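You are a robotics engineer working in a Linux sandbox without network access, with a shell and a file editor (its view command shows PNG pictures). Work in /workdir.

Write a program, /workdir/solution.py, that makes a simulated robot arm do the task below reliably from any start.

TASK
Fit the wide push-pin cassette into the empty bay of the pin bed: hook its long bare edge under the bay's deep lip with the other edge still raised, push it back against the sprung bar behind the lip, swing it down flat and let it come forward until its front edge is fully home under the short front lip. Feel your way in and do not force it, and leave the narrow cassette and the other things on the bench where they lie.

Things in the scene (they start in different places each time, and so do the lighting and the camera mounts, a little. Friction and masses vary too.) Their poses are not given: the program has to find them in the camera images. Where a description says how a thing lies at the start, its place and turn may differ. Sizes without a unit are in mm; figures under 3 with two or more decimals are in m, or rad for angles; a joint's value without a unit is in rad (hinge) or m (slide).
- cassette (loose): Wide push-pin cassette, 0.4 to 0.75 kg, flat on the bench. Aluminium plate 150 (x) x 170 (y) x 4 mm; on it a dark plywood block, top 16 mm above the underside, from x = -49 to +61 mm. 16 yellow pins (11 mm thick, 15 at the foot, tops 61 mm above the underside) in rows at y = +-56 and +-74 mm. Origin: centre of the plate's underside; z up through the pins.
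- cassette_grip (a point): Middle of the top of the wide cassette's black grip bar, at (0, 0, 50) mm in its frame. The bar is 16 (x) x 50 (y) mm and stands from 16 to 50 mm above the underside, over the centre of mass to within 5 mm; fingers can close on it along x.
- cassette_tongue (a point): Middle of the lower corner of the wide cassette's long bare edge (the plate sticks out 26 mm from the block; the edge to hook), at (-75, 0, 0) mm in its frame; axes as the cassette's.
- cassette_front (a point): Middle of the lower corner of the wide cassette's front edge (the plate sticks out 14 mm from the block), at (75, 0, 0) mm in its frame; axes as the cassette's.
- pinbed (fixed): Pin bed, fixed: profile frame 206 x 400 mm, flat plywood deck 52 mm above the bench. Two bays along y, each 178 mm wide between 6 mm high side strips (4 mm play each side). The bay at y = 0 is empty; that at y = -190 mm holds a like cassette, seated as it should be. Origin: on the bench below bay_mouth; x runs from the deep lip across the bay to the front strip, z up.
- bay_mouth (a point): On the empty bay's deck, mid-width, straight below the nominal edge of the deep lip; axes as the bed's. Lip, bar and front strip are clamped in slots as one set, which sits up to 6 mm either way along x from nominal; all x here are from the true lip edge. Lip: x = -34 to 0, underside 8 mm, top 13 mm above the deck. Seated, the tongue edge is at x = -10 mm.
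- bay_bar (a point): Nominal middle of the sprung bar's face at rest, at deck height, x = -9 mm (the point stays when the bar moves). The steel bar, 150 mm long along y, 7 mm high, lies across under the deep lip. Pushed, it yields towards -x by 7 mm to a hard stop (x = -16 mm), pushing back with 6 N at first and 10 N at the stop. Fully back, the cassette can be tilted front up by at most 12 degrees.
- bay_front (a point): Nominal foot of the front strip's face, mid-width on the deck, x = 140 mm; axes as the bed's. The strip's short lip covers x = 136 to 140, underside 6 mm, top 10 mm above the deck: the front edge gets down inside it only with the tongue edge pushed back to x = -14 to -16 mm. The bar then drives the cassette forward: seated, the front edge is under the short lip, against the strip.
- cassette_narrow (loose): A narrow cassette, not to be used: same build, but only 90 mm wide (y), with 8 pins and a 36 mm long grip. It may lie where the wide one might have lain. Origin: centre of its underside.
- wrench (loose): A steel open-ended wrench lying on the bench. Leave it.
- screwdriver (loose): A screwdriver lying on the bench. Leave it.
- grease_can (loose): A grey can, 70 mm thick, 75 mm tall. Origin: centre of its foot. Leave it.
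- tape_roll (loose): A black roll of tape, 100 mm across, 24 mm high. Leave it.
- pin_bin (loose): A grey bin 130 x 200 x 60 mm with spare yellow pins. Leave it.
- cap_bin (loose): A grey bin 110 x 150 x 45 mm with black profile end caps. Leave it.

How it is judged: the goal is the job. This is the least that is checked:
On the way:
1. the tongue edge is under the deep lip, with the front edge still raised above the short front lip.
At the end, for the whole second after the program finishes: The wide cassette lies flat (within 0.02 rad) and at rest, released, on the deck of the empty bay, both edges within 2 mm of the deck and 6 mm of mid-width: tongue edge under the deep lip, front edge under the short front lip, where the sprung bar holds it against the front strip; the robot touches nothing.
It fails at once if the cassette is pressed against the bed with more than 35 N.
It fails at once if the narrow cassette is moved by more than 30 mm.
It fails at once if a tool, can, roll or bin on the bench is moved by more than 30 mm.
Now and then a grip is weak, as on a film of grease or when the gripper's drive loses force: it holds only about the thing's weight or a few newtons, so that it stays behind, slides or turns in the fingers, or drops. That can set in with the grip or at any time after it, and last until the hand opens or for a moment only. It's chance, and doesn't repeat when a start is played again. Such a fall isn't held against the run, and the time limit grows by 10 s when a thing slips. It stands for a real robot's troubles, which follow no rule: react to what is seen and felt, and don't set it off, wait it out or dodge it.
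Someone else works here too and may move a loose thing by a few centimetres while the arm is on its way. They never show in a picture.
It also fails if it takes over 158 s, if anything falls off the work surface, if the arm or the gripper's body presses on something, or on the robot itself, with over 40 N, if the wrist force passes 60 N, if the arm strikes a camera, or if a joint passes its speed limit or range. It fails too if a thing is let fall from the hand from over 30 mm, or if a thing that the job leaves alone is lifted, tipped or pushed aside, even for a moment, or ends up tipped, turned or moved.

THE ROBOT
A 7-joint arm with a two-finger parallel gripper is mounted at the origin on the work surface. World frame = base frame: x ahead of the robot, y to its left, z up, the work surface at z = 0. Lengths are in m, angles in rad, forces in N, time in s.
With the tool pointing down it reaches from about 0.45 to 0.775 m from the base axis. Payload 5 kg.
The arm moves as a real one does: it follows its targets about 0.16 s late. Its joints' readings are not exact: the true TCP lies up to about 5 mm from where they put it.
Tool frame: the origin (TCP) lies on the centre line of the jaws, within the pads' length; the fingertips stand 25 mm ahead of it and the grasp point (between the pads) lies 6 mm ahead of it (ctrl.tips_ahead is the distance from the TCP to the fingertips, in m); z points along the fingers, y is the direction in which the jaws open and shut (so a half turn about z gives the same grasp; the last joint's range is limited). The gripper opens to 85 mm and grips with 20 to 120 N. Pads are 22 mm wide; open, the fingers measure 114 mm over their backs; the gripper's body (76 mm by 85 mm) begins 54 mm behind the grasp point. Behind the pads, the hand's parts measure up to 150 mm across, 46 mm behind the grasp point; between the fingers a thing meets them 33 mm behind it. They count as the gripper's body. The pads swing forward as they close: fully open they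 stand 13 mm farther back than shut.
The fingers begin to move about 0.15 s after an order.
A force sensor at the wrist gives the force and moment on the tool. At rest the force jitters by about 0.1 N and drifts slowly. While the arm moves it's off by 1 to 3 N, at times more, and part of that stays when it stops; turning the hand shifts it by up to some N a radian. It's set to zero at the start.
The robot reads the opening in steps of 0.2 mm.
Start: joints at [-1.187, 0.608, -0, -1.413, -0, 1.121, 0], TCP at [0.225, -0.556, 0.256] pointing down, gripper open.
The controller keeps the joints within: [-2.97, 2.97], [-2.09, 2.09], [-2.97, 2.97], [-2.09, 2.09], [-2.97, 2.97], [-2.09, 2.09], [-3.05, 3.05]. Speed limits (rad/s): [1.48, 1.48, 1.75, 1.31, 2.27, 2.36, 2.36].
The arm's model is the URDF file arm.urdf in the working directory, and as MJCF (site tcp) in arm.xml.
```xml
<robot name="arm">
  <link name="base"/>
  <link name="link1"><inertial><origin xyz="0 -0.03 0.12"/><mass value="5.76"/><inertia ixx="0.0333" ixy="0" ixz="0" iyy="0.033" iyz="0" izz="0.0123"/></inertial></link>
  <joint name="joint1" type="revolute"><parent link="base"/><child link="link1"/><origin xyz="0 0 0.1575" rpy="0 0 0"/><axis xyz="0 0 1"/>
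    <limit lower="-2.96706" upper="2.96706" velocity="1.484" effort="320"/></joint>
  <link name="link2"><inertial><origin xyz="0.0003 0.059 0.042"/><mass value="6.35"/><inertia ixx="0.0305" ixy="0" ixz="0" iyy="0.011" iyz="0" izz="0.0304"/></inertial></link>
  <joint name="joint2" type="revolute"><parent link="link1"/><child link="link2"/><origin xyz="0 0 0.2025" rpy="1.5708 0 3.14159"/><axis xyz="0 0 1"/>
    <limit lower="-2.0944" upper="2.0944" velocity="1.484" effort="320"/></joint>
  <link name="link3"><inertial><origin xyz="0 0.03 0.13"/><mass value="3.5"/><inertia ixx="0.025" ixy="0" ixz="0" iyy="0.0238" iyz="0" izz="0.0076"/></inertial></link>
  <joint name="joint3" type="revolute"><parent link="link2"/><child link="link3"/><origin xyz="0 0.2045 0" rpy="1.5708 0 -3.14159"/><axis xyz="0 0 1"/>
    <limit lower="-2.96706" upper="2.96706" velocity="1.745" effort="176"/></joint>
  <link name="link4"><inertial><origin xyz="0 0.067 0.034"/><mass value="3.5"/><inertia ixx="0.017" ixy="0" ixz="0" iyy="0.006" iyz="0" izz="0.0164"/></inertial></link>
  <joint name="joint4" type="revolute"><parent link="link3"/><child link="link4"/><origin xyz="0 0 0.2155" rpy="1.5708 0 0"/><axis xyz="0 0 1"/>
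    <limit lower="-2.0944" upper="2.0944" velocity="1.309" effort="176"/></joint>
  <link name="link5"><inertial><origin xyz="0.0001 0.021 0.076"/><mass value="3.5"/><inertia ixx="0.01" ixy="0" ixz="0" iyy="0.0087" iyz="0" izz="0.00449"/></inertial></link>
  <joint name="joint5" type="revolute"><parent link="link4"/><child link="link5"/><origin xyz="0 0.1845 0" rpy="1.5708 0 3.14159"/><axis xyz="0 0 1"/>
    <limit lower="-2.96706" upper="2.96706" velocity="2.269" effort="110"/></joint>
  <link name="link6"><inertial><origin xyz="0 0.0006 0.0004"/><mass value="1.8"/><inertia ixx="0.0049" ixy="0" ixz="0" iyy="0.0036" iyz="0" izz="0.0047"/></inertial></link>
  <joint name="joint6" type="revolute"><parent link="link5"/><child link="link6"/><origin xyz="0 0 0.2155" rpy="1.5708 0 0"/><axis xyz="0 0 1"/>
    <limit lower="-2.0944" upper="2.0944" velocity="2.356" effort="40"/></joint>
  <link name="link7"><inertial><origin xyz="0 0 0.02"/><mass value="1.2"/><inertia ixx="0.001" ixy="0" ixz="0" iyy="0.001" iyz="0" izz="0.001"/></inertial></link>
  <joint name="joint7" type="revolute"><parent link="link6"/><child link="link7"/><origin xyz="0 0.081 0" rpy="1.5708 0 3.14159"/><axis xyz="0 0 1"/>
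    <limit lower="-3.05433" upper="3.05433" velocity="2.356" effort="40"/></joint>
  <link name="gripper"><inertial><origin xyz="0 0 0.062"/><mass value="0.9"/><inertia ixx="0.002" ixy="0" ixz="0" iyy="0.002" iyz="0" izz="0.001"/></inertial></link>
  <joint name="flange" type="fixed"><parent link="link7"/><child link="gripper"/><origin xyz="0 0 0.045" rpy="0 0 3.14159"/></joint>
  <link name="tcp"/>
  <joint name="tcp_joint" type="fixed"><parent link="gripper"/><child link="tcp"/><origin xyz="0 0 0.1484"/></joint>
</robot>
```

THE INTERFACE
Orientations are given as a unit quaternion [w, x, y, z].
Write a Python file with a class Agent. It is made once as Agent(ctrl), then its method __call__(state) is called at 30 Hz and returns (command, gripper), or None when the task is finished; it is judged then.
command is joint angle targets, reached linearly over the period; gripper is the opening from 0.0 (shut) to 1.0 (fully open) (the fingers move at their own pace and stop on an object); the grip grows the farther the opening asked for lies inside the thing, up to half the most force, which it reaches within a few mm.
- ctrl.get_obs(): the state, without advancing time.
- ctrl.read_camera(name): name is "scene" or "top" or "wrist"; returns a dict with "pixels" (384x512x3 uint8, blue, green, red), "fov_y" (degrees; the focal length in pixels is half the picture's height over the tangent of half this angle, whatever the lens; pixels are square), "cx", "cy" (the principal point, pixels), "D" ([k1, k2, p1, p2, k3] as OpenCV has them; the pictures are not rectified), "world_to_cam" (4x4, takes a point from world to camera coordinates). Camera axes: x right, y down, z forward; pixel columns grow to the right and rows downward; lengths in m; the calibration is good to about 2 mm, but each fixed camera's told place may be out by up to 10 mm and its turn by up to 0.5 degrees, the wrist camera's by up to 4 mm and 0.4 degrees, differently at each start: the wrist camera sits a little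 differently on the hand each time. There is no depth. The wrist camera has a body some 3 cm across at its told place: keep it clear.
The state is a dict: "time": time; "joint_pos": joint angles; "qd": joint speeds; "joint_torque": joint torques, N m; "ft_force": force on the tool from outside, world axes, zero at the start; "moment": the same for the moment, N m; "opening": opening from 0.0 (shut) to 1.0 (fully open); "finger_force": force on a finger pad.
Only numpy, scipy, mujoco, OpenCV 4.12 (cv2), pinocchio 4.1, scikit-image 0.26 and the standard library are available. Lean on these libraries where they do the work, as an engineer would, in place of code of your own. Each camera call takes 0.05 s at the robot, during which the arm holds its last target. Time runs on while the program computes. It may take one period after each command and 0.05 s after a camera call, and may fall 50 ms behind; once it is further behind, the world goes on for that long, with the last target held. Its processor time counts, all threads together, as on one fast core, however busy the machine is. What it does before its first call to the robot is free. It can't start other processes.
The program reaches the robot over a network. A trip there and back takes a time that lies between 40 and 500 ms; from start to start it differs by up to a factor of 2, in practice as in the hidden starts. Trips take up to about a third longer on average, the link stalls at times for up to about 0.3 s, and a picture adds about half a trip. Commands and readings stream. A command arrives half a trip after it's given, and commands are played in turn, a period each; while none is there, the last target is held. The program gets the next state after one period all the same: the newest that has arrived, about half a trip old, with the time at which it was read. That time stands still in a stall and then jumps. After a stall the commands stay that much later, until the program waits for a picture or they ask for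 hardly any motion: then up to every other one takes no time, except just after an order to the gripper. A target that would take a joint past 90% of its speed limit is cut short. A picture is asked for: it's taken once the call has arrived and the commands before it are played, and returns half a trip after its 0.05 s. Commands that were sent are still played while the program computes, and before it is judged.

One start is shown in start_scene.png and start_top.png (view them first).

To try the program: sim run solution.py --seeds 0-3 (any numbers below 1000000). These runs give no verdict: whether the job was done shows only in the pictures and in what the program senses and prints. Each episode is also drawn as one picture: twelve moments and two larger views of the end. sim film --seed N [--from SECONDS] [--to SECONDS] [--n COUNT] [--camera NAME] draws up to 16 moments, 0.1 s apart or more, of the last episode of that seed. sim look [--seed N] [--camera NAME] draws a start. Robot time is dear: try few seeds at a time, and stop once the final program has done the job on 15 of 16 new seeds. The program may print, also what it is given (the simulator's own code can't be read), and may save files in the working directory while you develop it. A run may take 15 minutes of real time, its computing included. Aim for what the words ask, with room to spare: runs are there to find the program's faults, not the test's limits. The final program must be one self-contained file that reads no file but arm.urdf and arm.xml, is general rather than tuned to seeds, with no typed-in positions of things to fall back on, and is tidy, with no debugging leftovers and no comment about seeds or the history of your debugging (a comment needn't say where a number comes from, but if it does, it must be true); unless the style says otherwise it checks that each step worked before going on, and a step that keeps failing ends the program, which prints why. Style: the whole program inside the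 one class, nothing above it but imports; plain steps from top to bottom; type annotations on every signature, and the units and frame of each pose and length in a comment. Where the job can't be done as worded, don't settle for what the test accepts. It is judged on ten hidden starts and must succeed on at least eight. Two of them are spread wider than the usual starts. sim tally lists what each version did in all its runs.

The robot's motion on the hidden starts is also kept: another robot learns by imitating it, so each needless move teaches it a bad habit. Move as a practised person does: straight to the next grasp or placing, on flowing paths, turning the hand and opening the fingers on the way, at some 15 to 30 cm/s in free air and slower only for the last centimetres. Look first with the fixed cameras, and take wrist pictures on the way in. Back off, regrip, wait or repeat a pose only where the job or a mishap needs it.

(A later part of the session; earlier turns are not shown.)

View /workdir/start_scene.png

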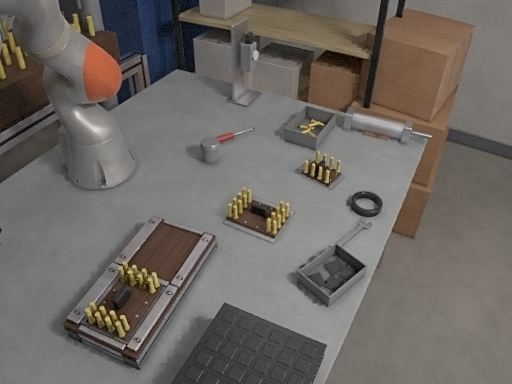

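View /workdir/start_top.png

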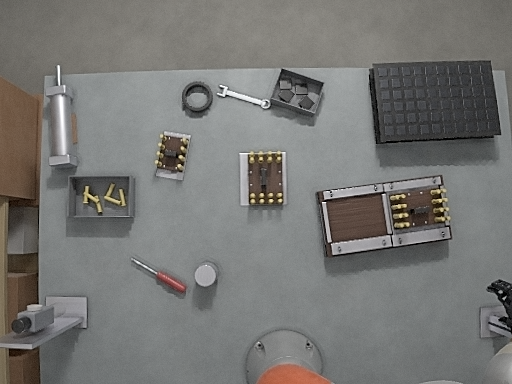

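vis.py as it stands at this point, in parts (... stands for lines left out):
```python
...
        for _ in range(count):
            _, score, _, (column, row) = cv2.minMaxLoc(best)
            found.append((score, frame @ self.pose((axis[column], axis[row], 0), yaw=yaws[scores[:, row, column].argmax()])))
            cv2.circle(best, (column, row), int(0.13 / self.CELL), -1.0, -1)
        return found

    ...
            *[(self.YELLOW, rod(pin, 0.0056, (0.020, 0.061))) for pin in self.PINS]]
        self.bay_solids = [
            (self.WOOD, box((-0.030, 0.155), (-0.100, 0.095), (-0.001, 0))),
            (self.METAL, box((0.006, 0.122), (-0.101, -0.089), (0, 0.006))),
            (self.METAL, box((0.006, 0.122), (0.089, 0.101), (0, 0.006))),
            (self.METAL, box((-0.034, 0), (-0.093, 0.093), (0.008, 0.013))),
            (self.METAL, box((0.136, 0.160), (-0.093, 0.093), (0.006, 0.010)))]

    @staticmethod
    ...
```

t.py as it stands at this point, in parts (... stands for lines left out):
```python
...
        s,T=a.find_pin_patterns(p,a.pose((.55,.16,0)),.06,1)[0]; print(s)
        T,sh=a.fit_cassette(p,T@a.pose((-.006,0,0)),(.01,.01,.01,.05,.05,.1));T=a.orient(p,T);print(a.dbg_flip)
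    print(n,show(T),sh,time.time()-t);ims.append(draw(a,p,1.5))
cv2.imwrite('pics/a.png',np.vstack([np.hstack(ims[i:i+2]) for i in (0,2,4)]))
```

```bash
cd /workdir; python - <<'E'
s=open('vis.py').read()
s=s.replace("int(0.13 / self.CELL)","int(0.15 / self.CELL)")
s=s.replace("(0.006, 0.122), (-0.101, -0.089), (0, 0.006)","(0.010, 0.118), (-0.101, -0.089), (0.006,)").replace("(0.006, 0.122), (0.089, 0.101), (0, 0.006)","(0.010, 0.118), (0.089, 0.101), (0.006,)").replace("(0.008, 0.013)","(0.013,)").replace("(0.006, 0.010)","(0.010,)")
open('vis.py','w').write(s)
E
python t.py | grep bay
cat > ctl.txt <<'E'
    TILT = np.radians(7)

    def __init__(self, ctrl):
        self.ctrl = ctrl
        cv2.setNumThreads(1)
        self.model = mujoco.MjModel.from_xml_path("arm.xml")
        self.data = mujoco.MjData(self.model)
        self.build_models()
        self.joints = None
        self.gripper = 1.0
        self.steps = self.run()
        self.log=[]; self.pics=[]; self.tag=''

    def __call__(self, state):
        self.state = state
        if self.joints is None:
            self.joints = np.array(state["joint_pos"])
            self.goal = self.forward(self.joints)
        try:
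            self.goal = next(self.steps)
        except StopIteration:
            import pickle
            pickle.dump((self.pics,self.log,self.bay,self.held),open('data/exp.pkl','wb'))
            return None
        self.joints = self.inverse(self.goal)
        self.log.append((self.tag,state,self.goal,self.forward(state['joint_pos'])))
        return self.joints, self.gripper

    def forward(self, joints):
        self.data.qpos[:] = joints
        mujoco.mj_kinematics(self.model, self.data)
        hand = np.eye(4)
        hand[:3, :3], hand[:3, 3] = self.data.site_xmat[0].reshape(3, 3), self.data.site_xpos[0]
        return hand

    def inverse(self, hand):
        joints, jacobian, free = self.joints.copy(), np.zeros((6, 7)), [0, 1, 3, 4, 5, 6]
        for _ in range(3):
            now = self.forward(joints)
            error = np.r_[hand[:3, 3] - now[:3, 3], Rotation.from_matrix(hand[:3, :3] @ now[:3, :3].T).as_rotvec()]
            mujoco.mj_comPos(self.model, self.data)
            mujoco.mj_jacSite(self.model, self.data, jacobian[:3], jacobian[3:], 0)
            joints[free] += np.linalg.solve(jacobian[:, free], error)
        return joints

    def move(self, T1, dur):
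        T0=self.goal; w=Rotation.from_matrix(T1[:3,:3]@T0[:3,:3].T).as_rotvec(); n=int(dur*30)
        for k in range(1,n+1):
            u=k/n; u=u**3*(10-15*u+6*u*u)
            T=self.pose(turn=w*u)@T0; T[:3,3]=T0[:3,3]+u*(T1[:3,3]-T0[:3,3]); yield T
    def wait(self,t):
        for _ in range(int(t*30)): yield self.goal
    def over(self,T,x,y,z): return T@self.pose((x,y,z),yaw=-np.pi/2)@self.pose(turn=(np.pi,0,0))
    def placing(self,x,z,tilt): return self.bay@self.pose((x,0,z),turn=(0,-tilt,0))@self.pose((.075,0,0))@np.linalg.inv(self.held)
    def snap(self):
        p=self.photograph('wrist'); self.pics.append({k:p[k] for k in ('pixels','fov_y','cx','cy','D','world_to_cam')}); return p
    def force(self): return self.bay[:3,:3].T@(self.state['ft_force']-self.tare)
    def run(self):
        self.bay=self.pose((.526,-.194,.052),yaw=-.2)
        yield from self.move(self.over(self.bay,.068,0,.14),2.5)
        self.bay,sh=self.fit_bay(self.snap(),self.bay); print(self.bay,sh)
        cas=self.pose((.567,.152,0),yaw=-.567)
        yield from self.move(self.over(cas,0,0,.13),2.2)
        cas,sh=self.fit_cassette(self.snap(),self.pose((.5607,.1475,0),yaw=-.567),(.01,.01,.01,.05,.05,.1)); print(cas,sh)
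        yield from self.move(self.over(cas,0,0,.047),1)
        self.tag='close'; self.gripper=0.; yield from self.wait(1.5)
        self.held=np.linalg.inv(self.goal)@cas; print(self.held)
        cas,sh=self.fit_cassette(self.snap(),cas,(.01,.01,.01,.05,.05,.1)); print(np.linalg.inv(self.goal)@cas,sh)
        self.tag='lift'
        yield from self.move(self.pose((0,0,.1))@self.goal,1)
        yield from self.move(self.placing(.006,.03,self.TILT),2.2)
        yield from self.wait(.3)
        cas,sh=self.fit_cassette(self.snap(),self.goal@self.held,(.01,.01,.01,.05,.05,.1)); self.held=np.linalg.inv(self.goal)@cas; print(self.held,sh)
        yield from self.move(self.placing(.006,.005,self.TILT),1); yield from self.wait(.7)
        self.tare=self.state['ft_force']; self.tag='down'
        x,z=.006,.005
        while self.force()[2]<6 and z>-.006:
            z-=.002/30; yield self.placing(x,z,self.TILT)
        yield from self.wait(1); self.tag='up'
        while self.force()[2]>1:
            z+=.001/30; yield self.placing(x,z,self.TILT)
        yield from self.wait(.5); self.tag='back'
        while self.force()[0]<16 and x>-.022:
            x-=(.002 if x<-.007 else .005)/30; yield self.placing(x,z,self.TILT)
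        yield from self.wait(1); self.snap(); self.tag='ease'
        while self.force()[0]>12:
            x+=.001/30; yield self.placing(x,z,self.TILT)
        self.tag='swing'; t=self.TILT
        while self.force()[2]<8 and t>-.02:
            t-=.02/30; yield self.placing(x,z,t)
        yield from self.wait(.7); self.snap(); self.tag='fwd'
        while self.force()[0]>-5 and x<-.005:
            x+=.002/30; yield self.placing(x,z,t)
        yield from self.wait(.7); self.tag='open'; self.gripper=1.; yield from self.wait(1)
        yield from self.move(self.pose((0,0,.08))@self.goal,1); self.snap()

E
python - <<'E'
open('exp.py','w').write(open('vis.py').read().replace('    #VISION\n',open('ctl.txt').read()))
E
sim run exp.py --seeds 0; cat > t2.py <<'E'
from lib import *
P,L,bay,held=pickle.load(open('data/exp.pkl','rb'))
def tg(H):
    T=np.linalg.inv(bay)@H@held; T[:3,3]-=T[:3,0]*.075; return show(T)[[0,2,4]]
tare=0
for i,(tag,st,g,h) in enumerate(L):
    if tag=='down' and tare is 0: tare=st['ft_force'];tm=st['moment']
    if tag and i%5==0: print(tag,round(st['time'],2),tg(g),tg(h),(bay[:3,:3].T@(st['ft_force']-tare)).round(1),(bay[:3,:3].T@st['moment']).round(2),round(st['opening']*85,1),round(st['finger_force'],1))
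im=[p['pixels'] for p in P]+[P[0]['pixels']*0]*2
cv2.imwrite('pics/a.png',np.vstack([np.hstack(im[i:i+3]) for i in (0,3,6)]))
E
python t2.py 2>/dev/null
```

View /workdir/pics/a.png

```text
bay0 [ 526.3  -194.76   50.94    0.     -0.    -11.52] 0.9518072289156626 0.02235865592956543
bay1 [ 526.27 -194.81   50.94    0.     -0.    -11.45] 0.9515151515151515 0.022485971450805664
bay2 [ 526.05 -194.81   51.85    0.     -0.04  -11.5 ] 0.9202898550724637 0.022214889526367188
seed 0: ran (48.13 s)
  peaks (forces smoothed over 0.04 s; joint_speed as a share of its limit): {'wrist_N': 28.6, 'joint_speed': 0.46}
  printed:
    [[ 9.79745886e-01  2.00244622e-01 -2.99490761e-04  5.26358461e-01]
     [-2.00244753e-01  9.79745777e-01 -5.01973560e-04 -1.94543169e-01]
     [ 1.92907303e-04  5.51777984e-04  9.99999829e-01  5.14381683e-02]
     [ 0.00000000e+00  0.00000000e+00  0.00000000e+00  1.00000000e+00]] 0.8874172185430463
    [[ 8.43610715e-01  5.36954261e-01  1.04064804e-03  5.60722310e-01]
     [-5.36954527e-01  8.43611187e-01 -2.80314160e-05  1.47531507e-01]
     [-8.92953913e-04 -5.35133070e-04  9.99999458e-01  2.93973357e-04]
     [ 0.00000000e+00  0.00000000e+00  0.00000000e+00  1.00000000e+00]] 0.9333333333333333
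    [[ 8.01560042e-17 -1.00000000e+00 -1.43350188e-19 -5.55111512e-17]
     [-1.00000000e+00  9.26788207e-17  1.22367741e-16  0.00000000e+00]
     [-1.22915856e-16 -1.41199401e-20 -1.00000000e+00  4.70000000e-02]
     [ 0.00000000e+00  0.00000000e+00  0.00000000e+00  1.00000000e+00]]
    [[-2.41922103e-03 -9.99996984e-01  4.24643863e-04 -2.23446339e-04]
     [-9.99959672e-01  2.42280301e-03  8.64780663e-03  9.75131828e-04]
     [-8.64880937e-03 -4.03705783e-04 -9.99962517e-01  4.65879611e-02]
     [ 0.00000000e+00  0.00000000e+00  0.00000000e+00  1.00000000e+00]] 0.6447368421052632
    [[-3.49366346e-03 -9.99993894e-01 -7.90013036e-05 -2.33659289e-04]
     [-9.99990271e-01  3.49343801e-03  2.69342930e-03  1.78077670e-03]
     [-2.69313687e-03  8.84104705e-05 -9.99996370e-01  4.72363014e-02]
     [ 0.00000000e+00  0.00000000e+00  0.00000000e+00  1.00000000e+00]] 0.6543624161073825
seed 0 drawn, picture: /workdir/pics/film_10_0.png
1 run
close 6.95 [-106.57  -51.7    -0.1 ] [-104.37  -19.47   -0.13] [ 5.  -2.6  0.3] [-0.09 -0.18  0.01] 85.1 0.0
close 7.13 [-106.57  -51.7    -0.1 ] [-105.88  -40.75   -0.1 ] [ 4.8 -2.4 -0.1] [-0.09 -0.18  0.01] 85.1 0.0
close 7.3 [-106.57  -51.7    -0.1 ] [-106.52  -49.61   -0.09] [ 5.2 -2.6 -0.6] [-0.1  -0.18  0.01] 85.1 0.0
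close 7.46 [-106.57  -51.7    -0.1 ] [-106.58  -51.38   -0.1 ] [ 5.2 -2.5  0. ] [-0.09 -0.18  0.01] 72.8 0.0
close 7.63 [-106.57  -51.7    -0.1 ] [-106.57  -51.66   -0.1 ] [ 5.4 -2.5  0.1] [-0.08 -0.19  0.01] 47.5 0.0
close 7.79 [-106.57  -51.7    -0.1 ] [-106.57  -51.69   -0.1 ] [ 5.4 -2.4 -0. ] [-0.09 -0.19  0.01] 22.8 0.0
close 7.97 [-106.57  -51.7    -0.1 ] [-106.33  -51.52   -0.13] [ 5.5 -2.7  6.3] [-0.19 -0.31 -0.05] 15.0 59.7
close 8.12 [-106.57  -51.7    -0.1 ] [-106.33  -51.52   -0.13] [ 5.5 -2.7  6.4] [-0.19 -0.3  -0.04] 15.0 59.7
close 8.26 [-106.57  -51.7    -0.1 ] [-106.32  -51.52   -0.13] [ 5.6 -2.7  6.4] [-0.19 -0.31 -0.05] 15.0 59.7
lift 9.06 [-106.57  -48.15   -0.1 ] [-106.32  -51.51   -0.13] [ 5.5 -2.7  6.4] [-0.2  -0.3  -0.05] 15.0 59.7
lift 9.19 [-106.56  -30.71   -0.1 ] [-106.32  -51.51   -0.13] [ 5.5 -2.8  6.4] [-0.2  -0.3  -0.05] 15.0 59.7
lift 9.39 [-106.56   -1.7    -0.1 ] [-106.33  -51.51   -0.13] [ 5.8 -2.5  5. ] [-0.16 -0.36 -0.05] 15.0 59.7
lift 9.55 [-106.55   27.32   -0.1 ] [-106.84  -50.08   -0.08] [ 5.3 -2.5 -7.7] [-0.08 -0.16  0.01] 15.0 58.5
lift 9.71 [-106.55   44.75   -0.1 ] [-106.89  -39.55   -0.07] [ 4.8 -2.8 -7.9] [-0.08 -0.15  0.01] 15.0 58.5
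lift 9.89 [-106.55   48.3    -0.1 ] [-106.78  -16.83   -0.07] [ 4.4 -2.6 -7.7] [-0.07 -0.17  0.01] 15.0 58.5
lift 10.03 [-106.14   48.23   -0.13] [-106.58    7.25   -0.08] [ 5.3 -1.2 -7.1] [-0.07 -0.17  0.01] 15.0 58.5
lift 10.22 [-103.66   47.78   -0.29] [-106.49   34.83   -0.1 ] [ 4.3 -2.2 -4.9] [-0.08 -0.18  0.01] 15.0 58.5
lift 10.39 [-97.98  46.75  -0.67] [-106.58   45.57   -0.1 ] [ 5.2 -2.3 -5.8] [-0.07 -0.17  0.01] 15.0 58.5
lift 10.56 [-88.8   45.09  -1.27] [-106.45   47.7    -0.1 ] [ 5.2 -2.3 -6.3] [-0.05 -0.16  0.01] 15.0 58.5
lift 10.72 [-76.48  42.9   -2.08] [-105.11   47.74   -0.19] [ 5.  -1.8 -5.6] [ 0.02 -0.13  0.01] 15.0 58.5
lift 10.89 [-61.88  40.35  -3.03] [-100.7    46.98   -0.48] [ 5.4 -1.6 -6.4] [ 0.04 -0.11  0.01] 15.0 58.5
lift 11.03 [-46.22  37.66  -4.03] [-94.78  45.95  -0.86] [ 5.2 -1.9 -5.8] [ 0.04 -0.09  0.01] 15.0 58.5
lift 11.21 [-30.92  35.08  -4.99] [-83.14  43.9   -1.61] [ 3.9 -0.3 -7. ] [ 0.03 -0.06  0.01] 15.0 58.5
lift 11.39 [-17.39  32.84  -5.84] [-68.19  41.32  -2.56] [ 4.4 -1.8 -6.5] [ 0.   -0.02  0.01] 15.0 58.5
lift 11.56 [-6.8  31.12 -6.48] [-52.98  38.69  -3.53] [ 3.8 -2.1 -5.9] [-0.02  0.02  0.  ] 15.0 58.5
lift 11.72 [ 0.16 30.   -6.91] [-38.33  36.19  -4.46] [ 4.3 -2.9 -5.6] [-0.06  0.05  0.  ] 15.0 58.5
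lift 11.88 [ 3.53 29.47 -7.11] [-24.07  33.78  -5.36] [ 4.  -3.  -6.9] [-0.1   0.09 -0.01] 15.0 58.5
lift 12.02 [ 4.28 29.35 -7.15] [-14.34  32.15  -5.97] [ 4.2 -2.8 -6.7] [-0.12  0.13 -0.01] 15.0 58.5
lift 12.21 [ 4.29 29.35 -7.15] [-3.95 30.41 -6.62] [ 4.2 -2.7 -5.6] [-0.12  0.15 -0.01] 15.0 58.5
lift 12.38 [ 4.29 29.35 -7.15] [ 1.06 29.58 -6.93] [ 3.6 -1.6 -6.3] [-0.1   0.17 -0.01] 15.0 58.5
lift 13.16 [ 4.35 28.48 -7.15] [ 3.98 29.11 -7.11] [ 3.6 -0.8 -5.9] [-0.02  0.21 -0.  ] 15.0 58.5
lift 13.35 [ 4.65 24.24 -7.12] [ 3.99 29.11 -7.11] [ 3.6 -0.8 -5.9] [-0.03  0.21 -0.  ] 15.0 58.5
lift 13.51 [ 5.14 17.17 -7.08] [ 3.98 29.1  -7.11] [ 3.6 -0.7 -5.9] [-0.02  0.21  0.  ] 15.0 58.5
lift 13.66 [ 5.64 10.11 -7.03] [ 4.04 28.69 -7.11] [ 3.7 -1.  -5.8] [-0.03  0.21  0.  ] 15.0 58.5
lift 13.85 [ 5.94  5.86 -7.01] [ 4.23 26.24 -7.1 ] [ 3.3 -0.9 -5.3] [-0.02  0.2  -0.01] 15.0 58.5
lift 13.98 [ 6.  5. -7.] [ 4.53 22.04 -7.07] [ 3.2 -1.  -5. ] [-0.02  0.21  0.  ] 15.0 58.5
lift 14.18 [ 6.  5. -7.] [ 5.05 14.05 -7.02] [ 3.4 -0.7 -5.8] [-0.03  0.2  -0.  ] 15.0 58.5
lift 14.35 [ 6.  5. -7.] [ 5.43  7.99 -6.97] [ 3.7 -0.9 -6.3] [-0.02  0.21 -0.01] 15.0 58.5
lift 14.52 [ 6.  5. -7.] [ 5.61  5.36 -6.96] [ 3.6 -0.9 -6. ] [-0.03  0.21 -0.01] 15.0 58.5
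lift 14.68 [ 6.  5. -7.] [ 5.67  4.84 -6.96] [ 3.5 -1.  -6. ] [-0.02  0.2  -0.  ] 15.0 58.5
down 14.85 [ 6.    4.73 -7.  ] [ 5.69  4.77 -6.96] [-0.  -0.1  0.1] [-0.03  0.2  -0.  ] 15.0 58.5
down 14.98 [ 6.   4.4 -7. ] [ 5.69  4.76 -6.96] [-0.1  0.   0. ] [-0.03  0.21 -0.  ] 15.0 58.5
down 15.18 [ 6.    4.07 -7.  ] [ 5.69  4.76 -6.96] [-0.1  0.   0. ] [-0.03  0.2  -0.  ] 15.0 58.5
down 15.35 [ 6.    3.73 -7.  ] [ 5.69  4.56 -6.96] [ 0.  -0.1  0.1] [-0.03  0.21 -0.  ] 15.0 58.5
down 15.51 [ 6.   3.4 -7. ] [ 5.69  4.26 -6.96] [-0.1 -0.1  0. ] [-0.03  0.2  -0.01] 15.0 58.5
down 15.68 [ 6.    3.07 -7.  ] [ 5.69  3.94 -6.96] [ 0.2 -0.   0.1] [-0.03  0.2  -0.01] 15.0 58.5
down 15.82 [ 6.    2.73 -7.  ] [ 5.69  3.65 -6.96] [0. 0. 0.] [-0.03  0.2  -0.  ] 15.0 58.5
down 16.01 [ 6.   2.4 -7. ] [ 5.69  3.31 -6.96] [-0.1  0.1  0.1] [-0.03  0.21 -0.01] 15.0 58.5
down 16.18 [ 6.    2.07 -7.  ] [ 5.69  2.98 -6.96] [-0.1  0.   0.1] [-0.02  0.2  -0.01] 15.0 58.5
down 16.34 [ 6.    1.73 -7.  ] [ 5.69  2.64 -6.96] [-0.  -0.   0.1] [-0.03  0.21 -0.  ] 15.0 58.5
down 16.5 [ 6.   1.4 -7. ] [ 5.69  2.34 -6.96] [-0.   0.1  0.1] [-0.02  0.2  -0.  ] 15.0 58.5
down 16.66 [ 6.    1.07 -7.  ] [ 5.69  2.01 -6.96] [-0.1  0.1  0.1] [-0.03  0.21 -0.  ] 15.0 58.5
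down 16.84 [ 6.    0.73 -7.  ] [ 5.69  1.65 -6.96] [0.1 0.1 0. ] [-0.02  0.21 -0.  ] 15.0 58.5
down 17.02 [ 6.   0.4 -7. ] [ 5.69  1.27 -6.96] [-0.   0.   0.1] [-0.03  0.2  -0.  ] 15.0 58.5
down 17.18 [ 6.    0.07 -7.  ] [ 5.69  0.92 -6.96] [-0.1  0.   0. ] [-0.02  0.2  -0.  ] 15.0 58.5
down 17.34 [ 6.   -0.27 -7.  ] [ 5.69  0.6  -6.96] [0.  0.  0.3] [-0.03  0.2  -0.  ] 15.0 58.6
down 17.52 [ 6.  -0.6 -7. ] [ 5.78  0.34 -6.97] [0.2 0.3 3.4] [-0.01  0.29  0.01] 15.0 59.0
down 17.66 [ 6.   -0.87 -7.  ] [ 5.87  0.16 -6.98] [0.2 0.4 6.2] [0.01 0.41 0.01] 15.0 59.4
down 17.85 [ 6.   -0.87 -7.  ] [ 5.98 -0.07 -6.99] [0.3 0.7 9.8] [0.05 0.55 0.01] 15.0 59.9
down 17.98 [ 6.   -0.87 -7.  ] [ 6.05 -0.23 -7.  ] [ 0.4  0.8 12.6] [0.08 0.62 0.01] 15.0 60.2
down 18.18 [ 6.   -0.87 -7.  ] [ 6.18 -0.48 -7.02] [ 0.8  0.9 16.1] [0.11 0.77 0.01] 15.0 60.9
down 18.34 [ 6.   -0.87 -7.  ] [ 6.2  -0.53 -7.02] [ 0.6  0.8 16.8] [0.12 0.81 0.02] 15.0 61.0
down 18.5 [ 6.   -0.87 -7.  ] [ 6.21 -0.53 -7.02] [ 0.6  0.8 17. ] [0.12 0.81 0.01] 15.0 61.0
up 18.67 [ 6.   -0.83 -7.  ] [ 6.21 -0.53 -7.02] [ 0.5  0.9 17. ] [0.12 0.82 0.01] 15.0 61.0
up 18.82 [ 6.   -0.67 -7.  ] [ 6.21 -0.53 -7.02] [ 0.6  0.9 16.9] [0.12 0.82 0.02] 15.0 61.0
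up 19.02 [ 6.  -0.5 -7. ] [ 6.21 -0.53 -7.02] [ 0.6  0.9 16.9] [0.11 0.82 0.01] 15.0 61.0
up 19.16 [ 6.   -0.33 -7.  ] [ 6.21 -0.52 -7.02] [ 0.6  0.9 16.5] [0.11 0.79 0.02] 15.0 61.0
up 19.32 [ 6.   -0.17 -7.  ] [ 6.17 -0.45 -7.02] [ 0.5  0.9 15. ] [0.1  0.75 0.01] 15.0 60.8
up 19.51 [ 6. -0. -7.] [ 6.08 -0.34 -7.  ] [ 0.2  0.8 13.3] [0.1  0.75 0.01] 15.0 60.5
up 19.68 [ 6.    0.17 -7.  ] [ 6.03 -0.24 -7.  ] [ 0.1  0.9 11.7] [0.08 0.69 0.01] 15.0 60.3
up 19.79 [ 6.    0.33 -7.  ] [ 5.99 -0.15 -6.99] [-0.   0.8 10.5] [0.08 0.66 0.01] 15.0 60.1
up 20.0 [ 6.   0.5 -7. ] [ 5.92 -0.02 -6.99] [0.  0.7 8.3] [0.06 0.57 0.  ] 15.0 59.7
up 20.17 [ 6.    0.67 -7.  ] [ 5.88  0.09 -6.98] [-0.1  0.6  6.7] [0.04 0.51 0.01] 15.0 59.5
up 20.35 [ 6.    0.83 -7.  ] [ 5.82  0.2  -6.97] [-0.1  0.5  4.8] [0.02 0.44 0.01] 15.0 59.2
up 20.52 [ 6.  1. -7.] [ 5.77  0.32 -6.97] [-0.1  0.4  3.1] [0.01 0.37 0.  ] 15.0 59.0
up 20.68 [ 6.    1.17 -7.  ] [ 5.73  0.42 -6.96] [-0.   0.4  1.4] [-0.01  0.3  -0.  ] 15.0 58.8
up 20.82 [ 6.   1.2 -7. ] [ 5.7   0.53 -6.96] [-0.1  0.1  0.4] [-0.03  0.24 -0.01] 15.0 58.6
up 21.02 [ 6.   1.2 -7. ] [ 5.7   0.71 -6.96] [-0.1  0.1  0.1] [-0.02  0.2  -0.  ] 15.0 58.5
up 21.16 [ 6.   1.2 -7. ] [ 5.69  0.84 -6.96] [0.  0.1 0.1] [-0.02  0.21  0.  ] 15.0 58.5
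back 21.33 [ 5.33  1.2  -7.  ] [ 5.7   0.95 -6.96] [0.1 0.2 0.1] [-0.02  0.21 -0.  ] 15.0 58.5
back 21.49 [ 4.5  1.2 -7. ] [ 5.69  0.96 -6.96] [-0.1  0.2  0. ] [-0.03  0.21 -0.  ] 15.0 58.5
back 21.68 [ 3.67  1.2  -7.  ] [ 5.68  0.96 -6.96] [0.1 0.2 0.1] [-0.02  0.2  -0.  ] 15.0 58.5
back 21.84 [ 2.83  1.2  -7.  ] [ 5.28  0.96 -6.96] [0.2 0.3 0.2] [-0.02  0.2  -0.01] 15.0 58.5
back 22.01 [ 2.   1.2 -7. ] [ 4.52  0.96 -6.96] [-0.   0.3  0.1] [-0.02  0.2  -0.  ] 15.0 58.5
back 22.15 [ 1.17  1.2  -7.  ] [ 3.87  0.97 -6.96] [-0.1  0.2 -0.1] [-0.02  0.2  -0.  ] 15.0 58.5
back 22.35 [ 0.33  1.2  -7.  ] [ 2.9   0.97 -6.96] [-0.1  0.3  0. ] [-0.02  0.2  -0.  ] 15.0 58.5
back 22.51 [-0.5  1.2 -7. ] [ 2.23  0.97 -6.96] [-0.1  0.3  0.1] [-0.02  0.21  0.  ] 15.0 58.5
back 22.66 [-1.33  1.2  -7.  ] [ 1.96  0.96 -6.96] [0.  0.1 0.1] [-0.02  0.19 -0.  ] 15.0 58.5
back 22.81 [-2.17  1.2  -7.  ] [ 1.38  0.97 -6.96] [ 0.   0.2 -0. ] [-0.02  0.2  -0.  ] 15.0 58.5
back 23.01 [-3.   1.2 -7. ] [ 0.4   0.96 -6.96] [-0.1  0.2  0.1] [-0.02  0.2  -0.  ] 15.0 58.5
back 23.17 [-3.83  1.2  -7.  ] [-0.38  0.97 -6.96] [-0.1  0.1  0. ] [-0.03  0.2  -0.  ] 15.0 58.5
back 23.29 [-4.67  1.2  -7.  ] [-1.01  0.97 -6.96] [-0.   0.2  0.1] [-0.02  0.2  -0.  ] 15.0 58.5
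back 23.52 [-5.5  1.2 -7. ] [-2.13  0.97 -6.96] [-0.1  0.4  0. ] [-0.03  0.2   0.  ] 15.0 58.5
back 23.65 [-6.33  1.2  -7.  ] [-2.8   0.97 -6.96] [-0.1 -0.1 -0. ] [-0.03  0.2  -0.  ] 15.0 58.5
back 23.81 [-7.17  1.2  -7.  ] [-3.59  0.97 -6.96] [ 0.1  0.1 -0. ] [-0.02  0.2  -0.01] 15.0 58.5
back 24.01 [-7.5  1.2 -7. ] [-4.59  0.97 -6.96] [-0.1  0.  -0.1] [-0.02  0.2  -0.  ] 15.0 58.5
back 24.06 [-7.83  1.2  -7.  ] [-4.84  0.97 -6.96] [ 0.   0.1 -0.3] [-0.02  0.2  -0.  ] 15.0 58.5
back 24.34 [-8.17  1.2  -7.  ] [-6.26  0.97 -6.96] [ 0.2 -0.2  0.2] [-0.03  0.2  -0.  ] 15.0 58.5
back 24.52 [-8.5  1.2 -7. ] [-7.12  0.97 -6.96] [-0.1 -0.1  0.2] [-0.03  0.21 -0.  ] 15.0 58.5
back 24.68 [-8.83  1.2  -7.  ] [-7.61  0.97 -6.96] [-0.1  0.2  0.1] [-0.02  0.21  0.  ] 15.0 58.5
back 24.85 [-9.17  1.2  -7.  ] [-7.97  0.97 -6.96] [-0.1  0.1  0.1] [-0.03  0.21 -0.  ] 15.0 58.5
back 25.02 [-9.5  1.2 -7. ] [-8.3   0.97 -6.96] [-0.1  0.1  0.1] [-0.02  0.21 -0.  ] 15.0 58.5
back 25.18 [-9.83  1.2  -7.  ] [-8.64  0.97 -6.96] [-0.1  0.   0. ] [-0.03  0.2  -0.  ] 15.0 58.5
back 25.34 [-10.17   1.2   -7.  ] [-8.96  0.97 -6.96] [-0.2  0.1  0. ] [-0.03  0.2  -0.01] 15.0 58.5
back 25.51 [-10.5   1.2  -7. ] [-9.28  0.98 -6.96] [0.2 0.  0.1] [-0.02  0.17  0.01] 15.0 58.5
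back 25.67 [-10.83   1.2   -7.  ] [-9.46  1.01 -6.98] [1.5 0.5 0.3] [ 0.08 -0.15  0.06] 15.0 58.5
back 25.85 [-11.17   1.2   -7.  ] [-9.6   1.06 -7.01] [3.6 0.7 0.5] [ 0.13 -0.64  0.08] 15.0 58.6
back 26.02 [-11.5   1.2  -7. ] [-9.71  1.11 -7.04] [5.5 0.9 0.7] [ 0.16 -1.12  0.08] 15.0 58.6
back 26.18 [-11.83   1.2   -7.  ] [-9.92  1.13 -7.06] [6.  0.9 0.5] [ 0.16 -1.24  0.09] 15.0 58.6
back 26.35 [-12.17   1.2   -7.  ] [-10.24   1.14  -7.06] [6.2 0.8 0.5] [ 0.17 -1.28  0.09] 15.0 58.6
back 26.51 [-12.5   1.2  -7. ] [-10.54   1.14  -7.06] [6.4 0.9 0.4] [ 0.16 -1.32  0.08] 15.0 58.6
back 26.68 [-12.83   1.2   -7.  ] [-10.86   1.15  -7.07] [6.4 0.9 0.4] [ 0.16 -1.37  0.09] 15.0 58.6
back 26.81 [-13.17   1.2   -7.  ] [-11.11   1.15  -7.07] [6.6 0.7 0.4] [ 0.16 -1.4   0.08] 15.0 58.6
back 26.92 [-13.5   1.2  -7. ] [-11.31   1.15  -7.07] [6.8 0.8 0.3] [ 0.16 -1.42  0.09] 15.0 58.6
back 27.18 [-13.83   1.2   -7.  ] [-11.8    1.16  -7.07] [7.1 0.8 0.5] [ 0.17 -1.5   0.09] 15.0 58.6
back 27.35 [-14.17   1.2   -7.  ] [-12.12   1.17  -7.08] [7.4 0.9 0.2] [ 0.17 -1.55  0.09] 15.0 58.6
back 27.48 [-14.5   1.2  -7. ] [-12.35   1.17  -7.08] [7.3 1.  0.5] [ 0.18 -1.59  0.09] 15.0 58.6
back 27.63 [-14.83   1.2   -7.  ] [-12.65   1.17  -7.08] [7.6 1.1 0.4] [ 0.18 -1.62  0.09] 15.0 58.6
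back 27.85 [-15.17   1.2   -7.  ] [-13.05   1.18  -7.09] [7.6 0.9 0.5] [ 0.18 -1.68  0.09] 15.0 58.6
back 28.0 [-15.5   1.2  -7. ] [-13.34   1.18  -7.09] [7.9 1.  0.5] [ 0.18 -1.72  0.09] 15.0 58.6
back 28.18 [-15.83   1.2   -7.  ] [-13.66   1.19  -7.09] [8.2 1.  0.4] [ 0.18 -1.76  0.09] 15.0 58.6
back 28.35 [-16.17   1.2   -7.  ] [-13.99   1.19  -7.1 ] [8.3 0.9 0.4] [ 0.18 -1.81  0.09] 15.0 58.6
back 28.42 [-16.5   1.2  -7. ] [-14.12   1.19  -7.1 ] [8.3 1.  0.6] [ 0.18 -1.83  0.09] 15.0 58.6
back 28.68 [-16.83   1.2   -7.  ] [-14.61   1.2   -7.1 ] [8.8 1.1 0.5] [ 0.19 -1.91  0.1 ] 15.0 58.6
back 28.83 [-17.17   1.2   -7.  ] [-14.89   1.21  -7.1 ] [9.  1.  0.3] [ 0.19 -1.93  0.1 ] 15.0 58.6
back 29.01 [-17.5   1.2  -7. ] [-15.17   1.21  -7.11] [9.2 1.1 0.5] [ 0.19 -1.98  0.09] 15.0 58.6
back 29.15 [-17.83   1.2   -7.  ] [-15.42   1.21  -7.11] [9.4 0.9 0.4] [ 0.19 -2.01  0.09] 15.0 58.6
back 29.32 [-18.17   1.2   -7.  ] [-15.73   1.22  -7.11] [9.4 1.  0.6] [ 0.2  -2.06  0.1 ] 15.0 58.6
back 29.5 [-18.5   1.2  -7. ] [-16.06   1.22  -7.12] [9.5 1.2 0.5] [ 0.19 -2.1   0.09] 15.0 58.6
back 29.68 [-18.83   1.2   -7.  ] [-16.41   1.23  -7.12] [9.8 1.  0.3] [ 0.2  -2.15  0.09] 15.0 58.6
back 29.83 [-19.17   1.2   -7.  ] [-16.69   1.23  -7.12] [9.9 1.1 0.4] [ 0.2  -2.19  0.09] 15.0 58.6
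back 30.0 [-19.5   1.2  -7. ] [-17.     1.23  -7.12] [10.5  1.1  0.4] [ 0.21 -2.34  0.1 ] 15.0 58.6
back 30.15 [-19.83   1.2   -7.  ] [-17.09   1.29  -7.15] [12.2  1.1  0.9] [ 0.23 -2.74  0.1 ] 15.0 58.6
back 30.35 [-20.17   1.2   -7.  ] [-17.21   1.35  -7.19] [14.7  1.4  0.9] [ 0.26 -3.3   0.09] 15.0 58.7
back 30.46 [-20.5   1.2  -7. ] [-17.28   1.38  -7.21] [15.9  1.4  1.2] [ 0.28 -3.6   0.09] 15.0 58.7
back 30.68 [-20.5   1.2  -7. ] [-17.41   1.45  -7.26] [18.4  1.5  1.5] [ 0.31 -4.2   0.1 ] 15.0 58.8
back 30.82 [-20.5   1.2  -7. ] [-17.49   1.5   -7.28] [20.   1.5  1.8] [ 0.33 -4.58  0.1 ] 15.0 58.9
back 30.96 [-20.5   1.2  -7. ] [-17.58   1.54  -7.31] [21.5  1.6  2.2] [ 0.35 -4.97  0.1 ] 15.0 58.9
back 31.17 [-20.5   1.2  -7. ] [-17.72   1.62  -7.35] [24.   1.8  2.4] [ 0.38 -5.53  0.1 ] 15.0 59.1
back 31.35 [-20.5   1.2  -7. ] [-17.78   1.66  -7.37] [25.1  1.9  2.4] [ 0.39 -5.8   0.1 ] 15.0 59.1
back 31.52 [-20.5   1.2  -7. ] [-17.8    1.67  -7.38] [25.3  1.8  2.4] [ 0.39 -5.83  0.1 ] 15.0 59.1
ease 32.29 [-20.33   1.2   -7.  ] [-17.81   1.66  -7.38] [25.2  1.8  2.5] [ 0.39 -5.81  0.1 ] 15.0 59.1
ease 32.47 [-20.17   1.2   -7.  ] [-17.82   1.66  -7.37] [25.1  1.8  2.6] [ 0.39 -5.8   0.1 ] 15.0 59.1
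ease 32.63 [-20.    1.2  -7. ] [-17.81   1.66  -7.37] [25.   1.8  2.5] [ 0.39 -5.75  0.1 ] 15.0 59.1
ease 32.81 [-19.83   1.2   -7.  ] [-17.78   1.65  -7.36] [24.1  2.   2.7] [ 0.41 -5.53  0.1 ] 15.0 59.4
ease 32.95 [-19.67   1.2   -7.  ] [-17.76   1.63  -7.35] [23.3  2.   2.5] [ 0.43 -5.33  0.1 ] 15.0 59.4
ease 33.14 [-19.5   1.2  -7. ] [-17.72   1.59  -7.33] [22.   2.2  2.5] [ 0.45 -5.06  0.1 ] 15.0 59.3
ease 33.29 [-19.33   1.2   -7.  ] [-17.67   1.57  -7.31] [21.1  2.3  2.4] [ 0.47 -4.85  0.09] 15.0 59.3
ease 33.48 [-19.17   1.2   -7.  ] [-17.62   1.53  -7.3 ] [20.2  2.3  2.2] [ 0.47 -4.6   0.1 ] 15.0 59.3
ease 33.63 [-19.    1.2  -7. ] [-17.57   1.51  -7.28] [19.2  2.2  2. ] [ 0.46 -4.38  0.09] 15.0 59.2
ease 33.79 [-18.83   1.2   -7.  ] [-17.53   1.48  -7.26] [18.3  2.1  1.9] [ 0.45 -4.16  0.09] 15.0 59.2
ease 33.98 [-18.67   1.2   -7.  ] [-17.47   1.45  -7.25] [17.2  2.   1.7] [ 0.43 -3.9   0.1 ] 15.0 59.2
ease 34.12 [-18.5   1.2  -7. ] [-17.43   1.43  -7.23] [16.3  2.   1.7] [ 0.42 -3.68  0.09] 15.0 59.2
ease 34.29 [-18.33   1.2   -7.  ] [-17.38   1.4   -7.21] [15.2  2.   1.5] [ 0.4  -3.44  0.1 ] 15.0 59.2
ease 34.44 [-18.17   1.2   -7.  ] [-17.33   1.37  -7.2 ] [14.4  1.8  1.4] [ 0.39 -3.22  0.09] 15.0 59.2
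ease 34.62 [-18.    1.2  -7. ] [-17.28   1.34  -7.18] [13.1  1.8  1.4] [ 0.38 -2.95  0.09] 15.0 59.3
ease 34.81 [-17.83   1.2   -7.  ] [-17.23   1.31  -7.16] [12.3  1.8  1.3] [ 0.37 -2.72  0.09] 15.0 59.3
swing 34.98 [-17.77   1.2   -6.89] [-17.18   1.29  -7.15] [11.3  1.7  1.2] [ 0.35 -2.48  0.09] 15.0 59.3
swing 35.14 [-17.77   1.2   -6.69] [-17.13   1.26  -7.13] [10.3  1.7  1. ] [ 0.34 -2.22  0.1 ] 15.0 59.3
swing 35.28 [-17.77   1.2   -6.5 ] [-17.03   1.25  -7.12] [10.   1.7  1.1] [ 0.33 -2.19  0.09] 15.0 59.3
swing 35.47 [-17.77   1.2   -6.31] [-16.92   1.25  -7.06] [9.8 1.4 1.2] [ 0.34 -2.18  0.09] 15.0 59.3
swing 35.63 [-17.77   1.2   -6.12] [-16.9    1.25  -6.9 ] [10.   1.6  1.2] [ 0.33 -2.17  0.09] 15.0 59.4
swing 35.81 [-17.77   1.2   -5.93] [-16.89   1.25  -6.7 ] [10.   1.8  1.3] [ 0.33 -2.17  0.09] 15.0 59.4
swing 35.98 [-17.77   1.2   -5.74] [-16.89   1.25  -6.51] [9.9 1.5 1.5] [ 0.34 -2.16  0.09] 15.0 59.4
swing 36.12 [-17.77   1.2   -5.55] [-16.88   1.25  -6.36] [9.8 1.6 1.6] [ 0.33 -2.17  0.09] 15.0 59.4
swing 36.31 [-17.77   1.2   -5.36] [-16.88   1.25  -6.14] [9.9 1.6 1.5] [ 0.34 -2.17  0.08] 15.0 59.4
swing 36.46 [-17.77   1.2   -5.17] [-16.88   1.25  -5.97] [9.8 1.6 1.6] [ 0.33 -2.17  0.08] 15.0 59.4
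swing 36.64 [-17.77   1.2   -4.98] [-16.88   1.25  -5.76] [9.9 1.6 1.5] [ 0.34 -2.16  0.08] 15.0 59.5
swing 36.75 [-17.77   1.2   -4.78] [-16.88   1.25  -5.64] [9.6 1.6 1.7] [ 0.33 -2.16  0.08] 15.0 59.5
swing 36.95 [-17.77   1.2   -4.59] [-16.87   1.25  -5.41] [10.   1.9  2. ] [ 0.34 -2.16  0.08] 15.0 59.5
swing 37.11 [-17.77   1.2   -4.4 ] [-16.87   1.25  -5.23] [9.8 1.5 1.9] [ 0.34 -2.17  0.08] 15.0 59.5
swing 37.3 [-17.77   1.2   -4.21] [-16.87   1.25  -5.01] [9.9 1.5 2. ] [ 0.33 -2.17  0.07] 15.0 59.5
swing 37.48 [-17.77   1.2   -4.02] [-16.87   1.25  -4.81] [9.9 1.5 2. ] [ 0.33 -2.17  0.08] 15.0 59.6
swing 37.61 [-17.77   1.2   -3.83] [-16.87   1.25  -4.66] [9.8 1.5 2.1] [ 0.32 -2.16  0.07] 15.0 59.6
swing 37.78 [-17.77   1.2   -3.64] [-16.87   1.25  -4.47] [9.8 1.5 2.3] [ 0.33 -2.16  0.07] 15.0 59.6
swing 37.97 [-17.77   1.2   -3.45] [-16.86   1.25  -4.26] [9.7 1.6 2.5] [ 0.33 -2.16  0.07] 15.0 59.6
swing 38.08 [-17.77   1.2   -3.26] [-16.87   1.25  -4.13] [9.7 1.7 2.6] [ 0.33 -2.15  0.07] 15.0 59.6
swing 38.29 [-17.77   1.2   -3.07] [-16.86   1.25  -3.89] [9.8 1.8 2.5] [ 0.32 -2.15  0.07] 15.0 59.6
swing 38.47 [-17.77   1.2   -2.87] [-16.86   1.26  -3.69] [9.9 1.6 2.7] [ 0.33 -2.15  0.07] 15.0 59.7
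swing 38.58 [-17.77   1.2   -2.68] [-16.86   1.25  -3.56] [9.7 1.7 2.7] [ 0.33 -2.15  0.06] 15.0 59.7
swing 38.79 [-17.77   1.2   -2.49] [-16.86   1.25  -3.32] [10.   1.6  2.8] [ 0.33 -2.14  0.07] 15.0 59.7
swing 38.95 [-17.77   1.2   -2.3 ] [-16.86   1.26  -3.14] [9.9 1.9 2.9] [ 0.33 -2.15  0.07] 15.0 59.7
swing 39.13 [-17.77   1.2   -2.11] [-16.86   1.26  -2.93] [9.6 2.  2.9] [ 0.34 -2.14  0.07] 15.0 59.7
swing 39.28 [-17.77   1.2   -1.92] [-16.86   1.26  -2.76] [9.6 1.8 3. ] [ 0.33 -2.13  0.06] 15.0 59.7
swing 39.47 [-17.77   1.2   -1.73] [-16.87   1.25  -2.55] [9.5 1.8 3.1] [ 0.33 -2.13  0.06] 15.0 59.8
swing 39.63 [-17.77   1.2   -1.54] [-16.86   1.26  -2.36] [9.8 2.  3.4] [ 0.33 -2.12  0.06] 15.0 59.8
swing 39.8 [-17.77   1.2   -1.35] [-16.86   1.26  -2.17] [9.5 1.8 3.3] [ 0.33 -2.12  0.06] 15.0 59.8
swing 39.96 [-17.77   1.2   -1.16] [-16.85   1.26  -1.98] [9.5 2.  3.4] [ 0.33 -2.12  0.06] 15.0 59.8
swing 40.12 [-17.77   1.2   -0.96] [-16.85   1.26  -1.79] [9.5 1.9 3.5] [ 0.33 -2.11  0.06] 15.0 59.8
swing 40.27 [-17.77   1.2   -0.77] [-16.86   1.26  -1.62] [9.7 1.9 3.7] [ 0.33 -2.11  0.05] 15.0 59.9
swing 40.48 [-17.77   1.2   -0.58] [-16.86   1.26  -1.39] [9.7 1.8 3.7] [ 0.33 -2.1   0.06] 15.0 59.9
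swing 40.63 [-17.77   1.2   -0.39] [-16.86   1.26  -1.21] [9.6 1.9 4. ] [ 0.33 -2.1   0.05] 15.0 59.9
swing 40.78 [-17.77   1.2   -0.2 ] [-16.85   1.27  -1.04] [9.6 1.9 3.9] [ 0.34 -2.09  0.05] 15.0 59.9
swing 40.98 [-17.77   1.2   -0.01] [-16.85   1.27  -0.82] [9.6 1.8 4. ] [ 0.34 -2.09  0.05] 15.0 59.9
swing 41.13 [-17.77   1.2    0.18] [-16.85   1.26  -0.64] [9.5 2.  4.2] [ 0.34 -2.08  0.05] 15.0 59.9
swing 41.3 [-17.77   1.2    0.37] [-16.86   1.26  -0.45] [9.8 2.  4.1] [ 0.35 -2.08  0.06] 15.0 60.0
swing 41.43 [-17.77   1.2    0.56] [-16.85   1.27  -0.29] [9.8 2.  4. ] [ 0.35 -2.08  0.05] 15.0 60.0
swing 41.62 [-17.77   1.2    0.75] [-16.85   1.27  -0.08] [9.6 2.  4.3] [ 0.35 -2.07  0.04] 15.0 60.0
swing 41.78 [-17.77   1.2    0.95] [-16.85   1.27   0.11] [9.5 2.  4.4] [ 0.35 -2.06  0.04] 15.0 60.0
swing 41.98 [-17.77   1.2    1.06] [-16.88   1.37   0.33] [ 6.2  2.2 10.4] [ 0.36 -1.79  0.04] 15.0 60.8
swing 42.13 [-17.77   1.2    1.06] [-16.91   1.57   0.52] [ 2.4  2.4 17.6] [ 0.43 -1.34  0.04] 15.0 61.8
swing 42.31 [-17.77   1.2    1.06] [-16.95   1.78   0.73] [-1.9  2.8 25.9] [ 0.5  -0.8   0.04] 15.0 63.1
swing 42.46 [-17.77   1.2    1.06] [-16.98   1.98   0.89] [-5.3  3.1 32. ] [ 0.56 -0.36  0.04] 15.0 64.2
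fwd 42.6 [-17.77   1.2    1.06] [-16.99   2.05   0.95] [-6.2  3.1 33.5] [ 0.58 -0.25  0.04] 15.0 64.4
fwd 43.45 [-17.77   1.2    1.06] [-17.     2.06   0.96] [-6.4  3.3 33.7] [ 0.59 -0.23  0.04] 15.0 64.5
fwd 43.62 [-17.77   1.2    1.06] [-17.     2.06   0.96] [-6.3  3.3 33.8] [ 0.58 -0.24  0.04] 15.0 64.5
fwd 43.77 [-17.77   1.2    1.06] [-17.     2.07   0.96] [-6.4  3.2 33.8] [ 0.58 -0.23  0.04] 15.0 64.5
fwd 43.88 [-17.77   1.2    1.06] [-17.     2.07   0.96] [-6.3  3.2 33.8] [ 0.58 -0.22  0.04] 15.0 64.5
open 44.11 [-17.77   1.2    1.06] [-17.     2.07   0.96] [-6.4  3.2 33.7] [ 0.59 -0.24  0.05] 15.0 64.5
open 44.27 [-17.77   1.2    1.06] [-16.99   2.07   0.96] [-6.4  3.3 33.7] [ 0.59 -0.23  0.04] 15.0 64.5
open 44.44 [-17.77   1.2    1.06] [-17.     2.06   0.96] [-6.4  3.3 33.7] [ 0.59 -0.23  0.04] 15.0 64.5
open 44.62 [-17.77   1.2    1.06] [-17.25   1.45   0.99] [1.9 0.5 7.1] [ 0.1  -0.71  0.01] 25.8 1.5
open 44.78 [-17.77   1.2    1.06] [-17.77   1.2    1.06] [-0.3  0.2  6.2] [-0.03 -0.14  0.01] 50.4 0.0
open 44.91 [-17.77   1.2    1.06] [-17.77   1.2    1.06] [-0.2  0.1  6.1] [-0.03 -0.15 -0.  ] 68.5 0.0
open 45.12 [-17.77   4.04   1.06] [-17.77   1.2    1.06] [-0.2  0.1  6.1] [-0.03 -0.15  0.  ] 85.1 0.0
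open 45.27 [-17.76  17.99   1.06] [-17.77   1.2    1.06] [-0.3  0.1  6.1] [-0.04 -0.14 -0.  ] 85.1 0.0
open 45.45 [-17.76  41.2    1.06] [-17.77   1.21   1.06] [-0.2  0.   5.9] [-0.03 -0.14  0.  ] 85.1 0.0
open 45.56 [-17.75  64.41   1.06] [-17.8    1.8    1.07] [-0.3 -0.3  5.5] [-0.04 -0.14  0.  ] 85.1 0.0
open 45.78 [-17.75  78.36   1.06] [-17.87  11.23   1.08] [-0.4 -0.   5.2] [-0.03 -0.14  0.  ] 85.1 0.0
open 45.93 [-17.75  81.2    1.06] [-17.67  25.77   1.06] [-0.5  0.1  5.2] [-0.03 -0.15  0.  ] 85.1 0.0
```

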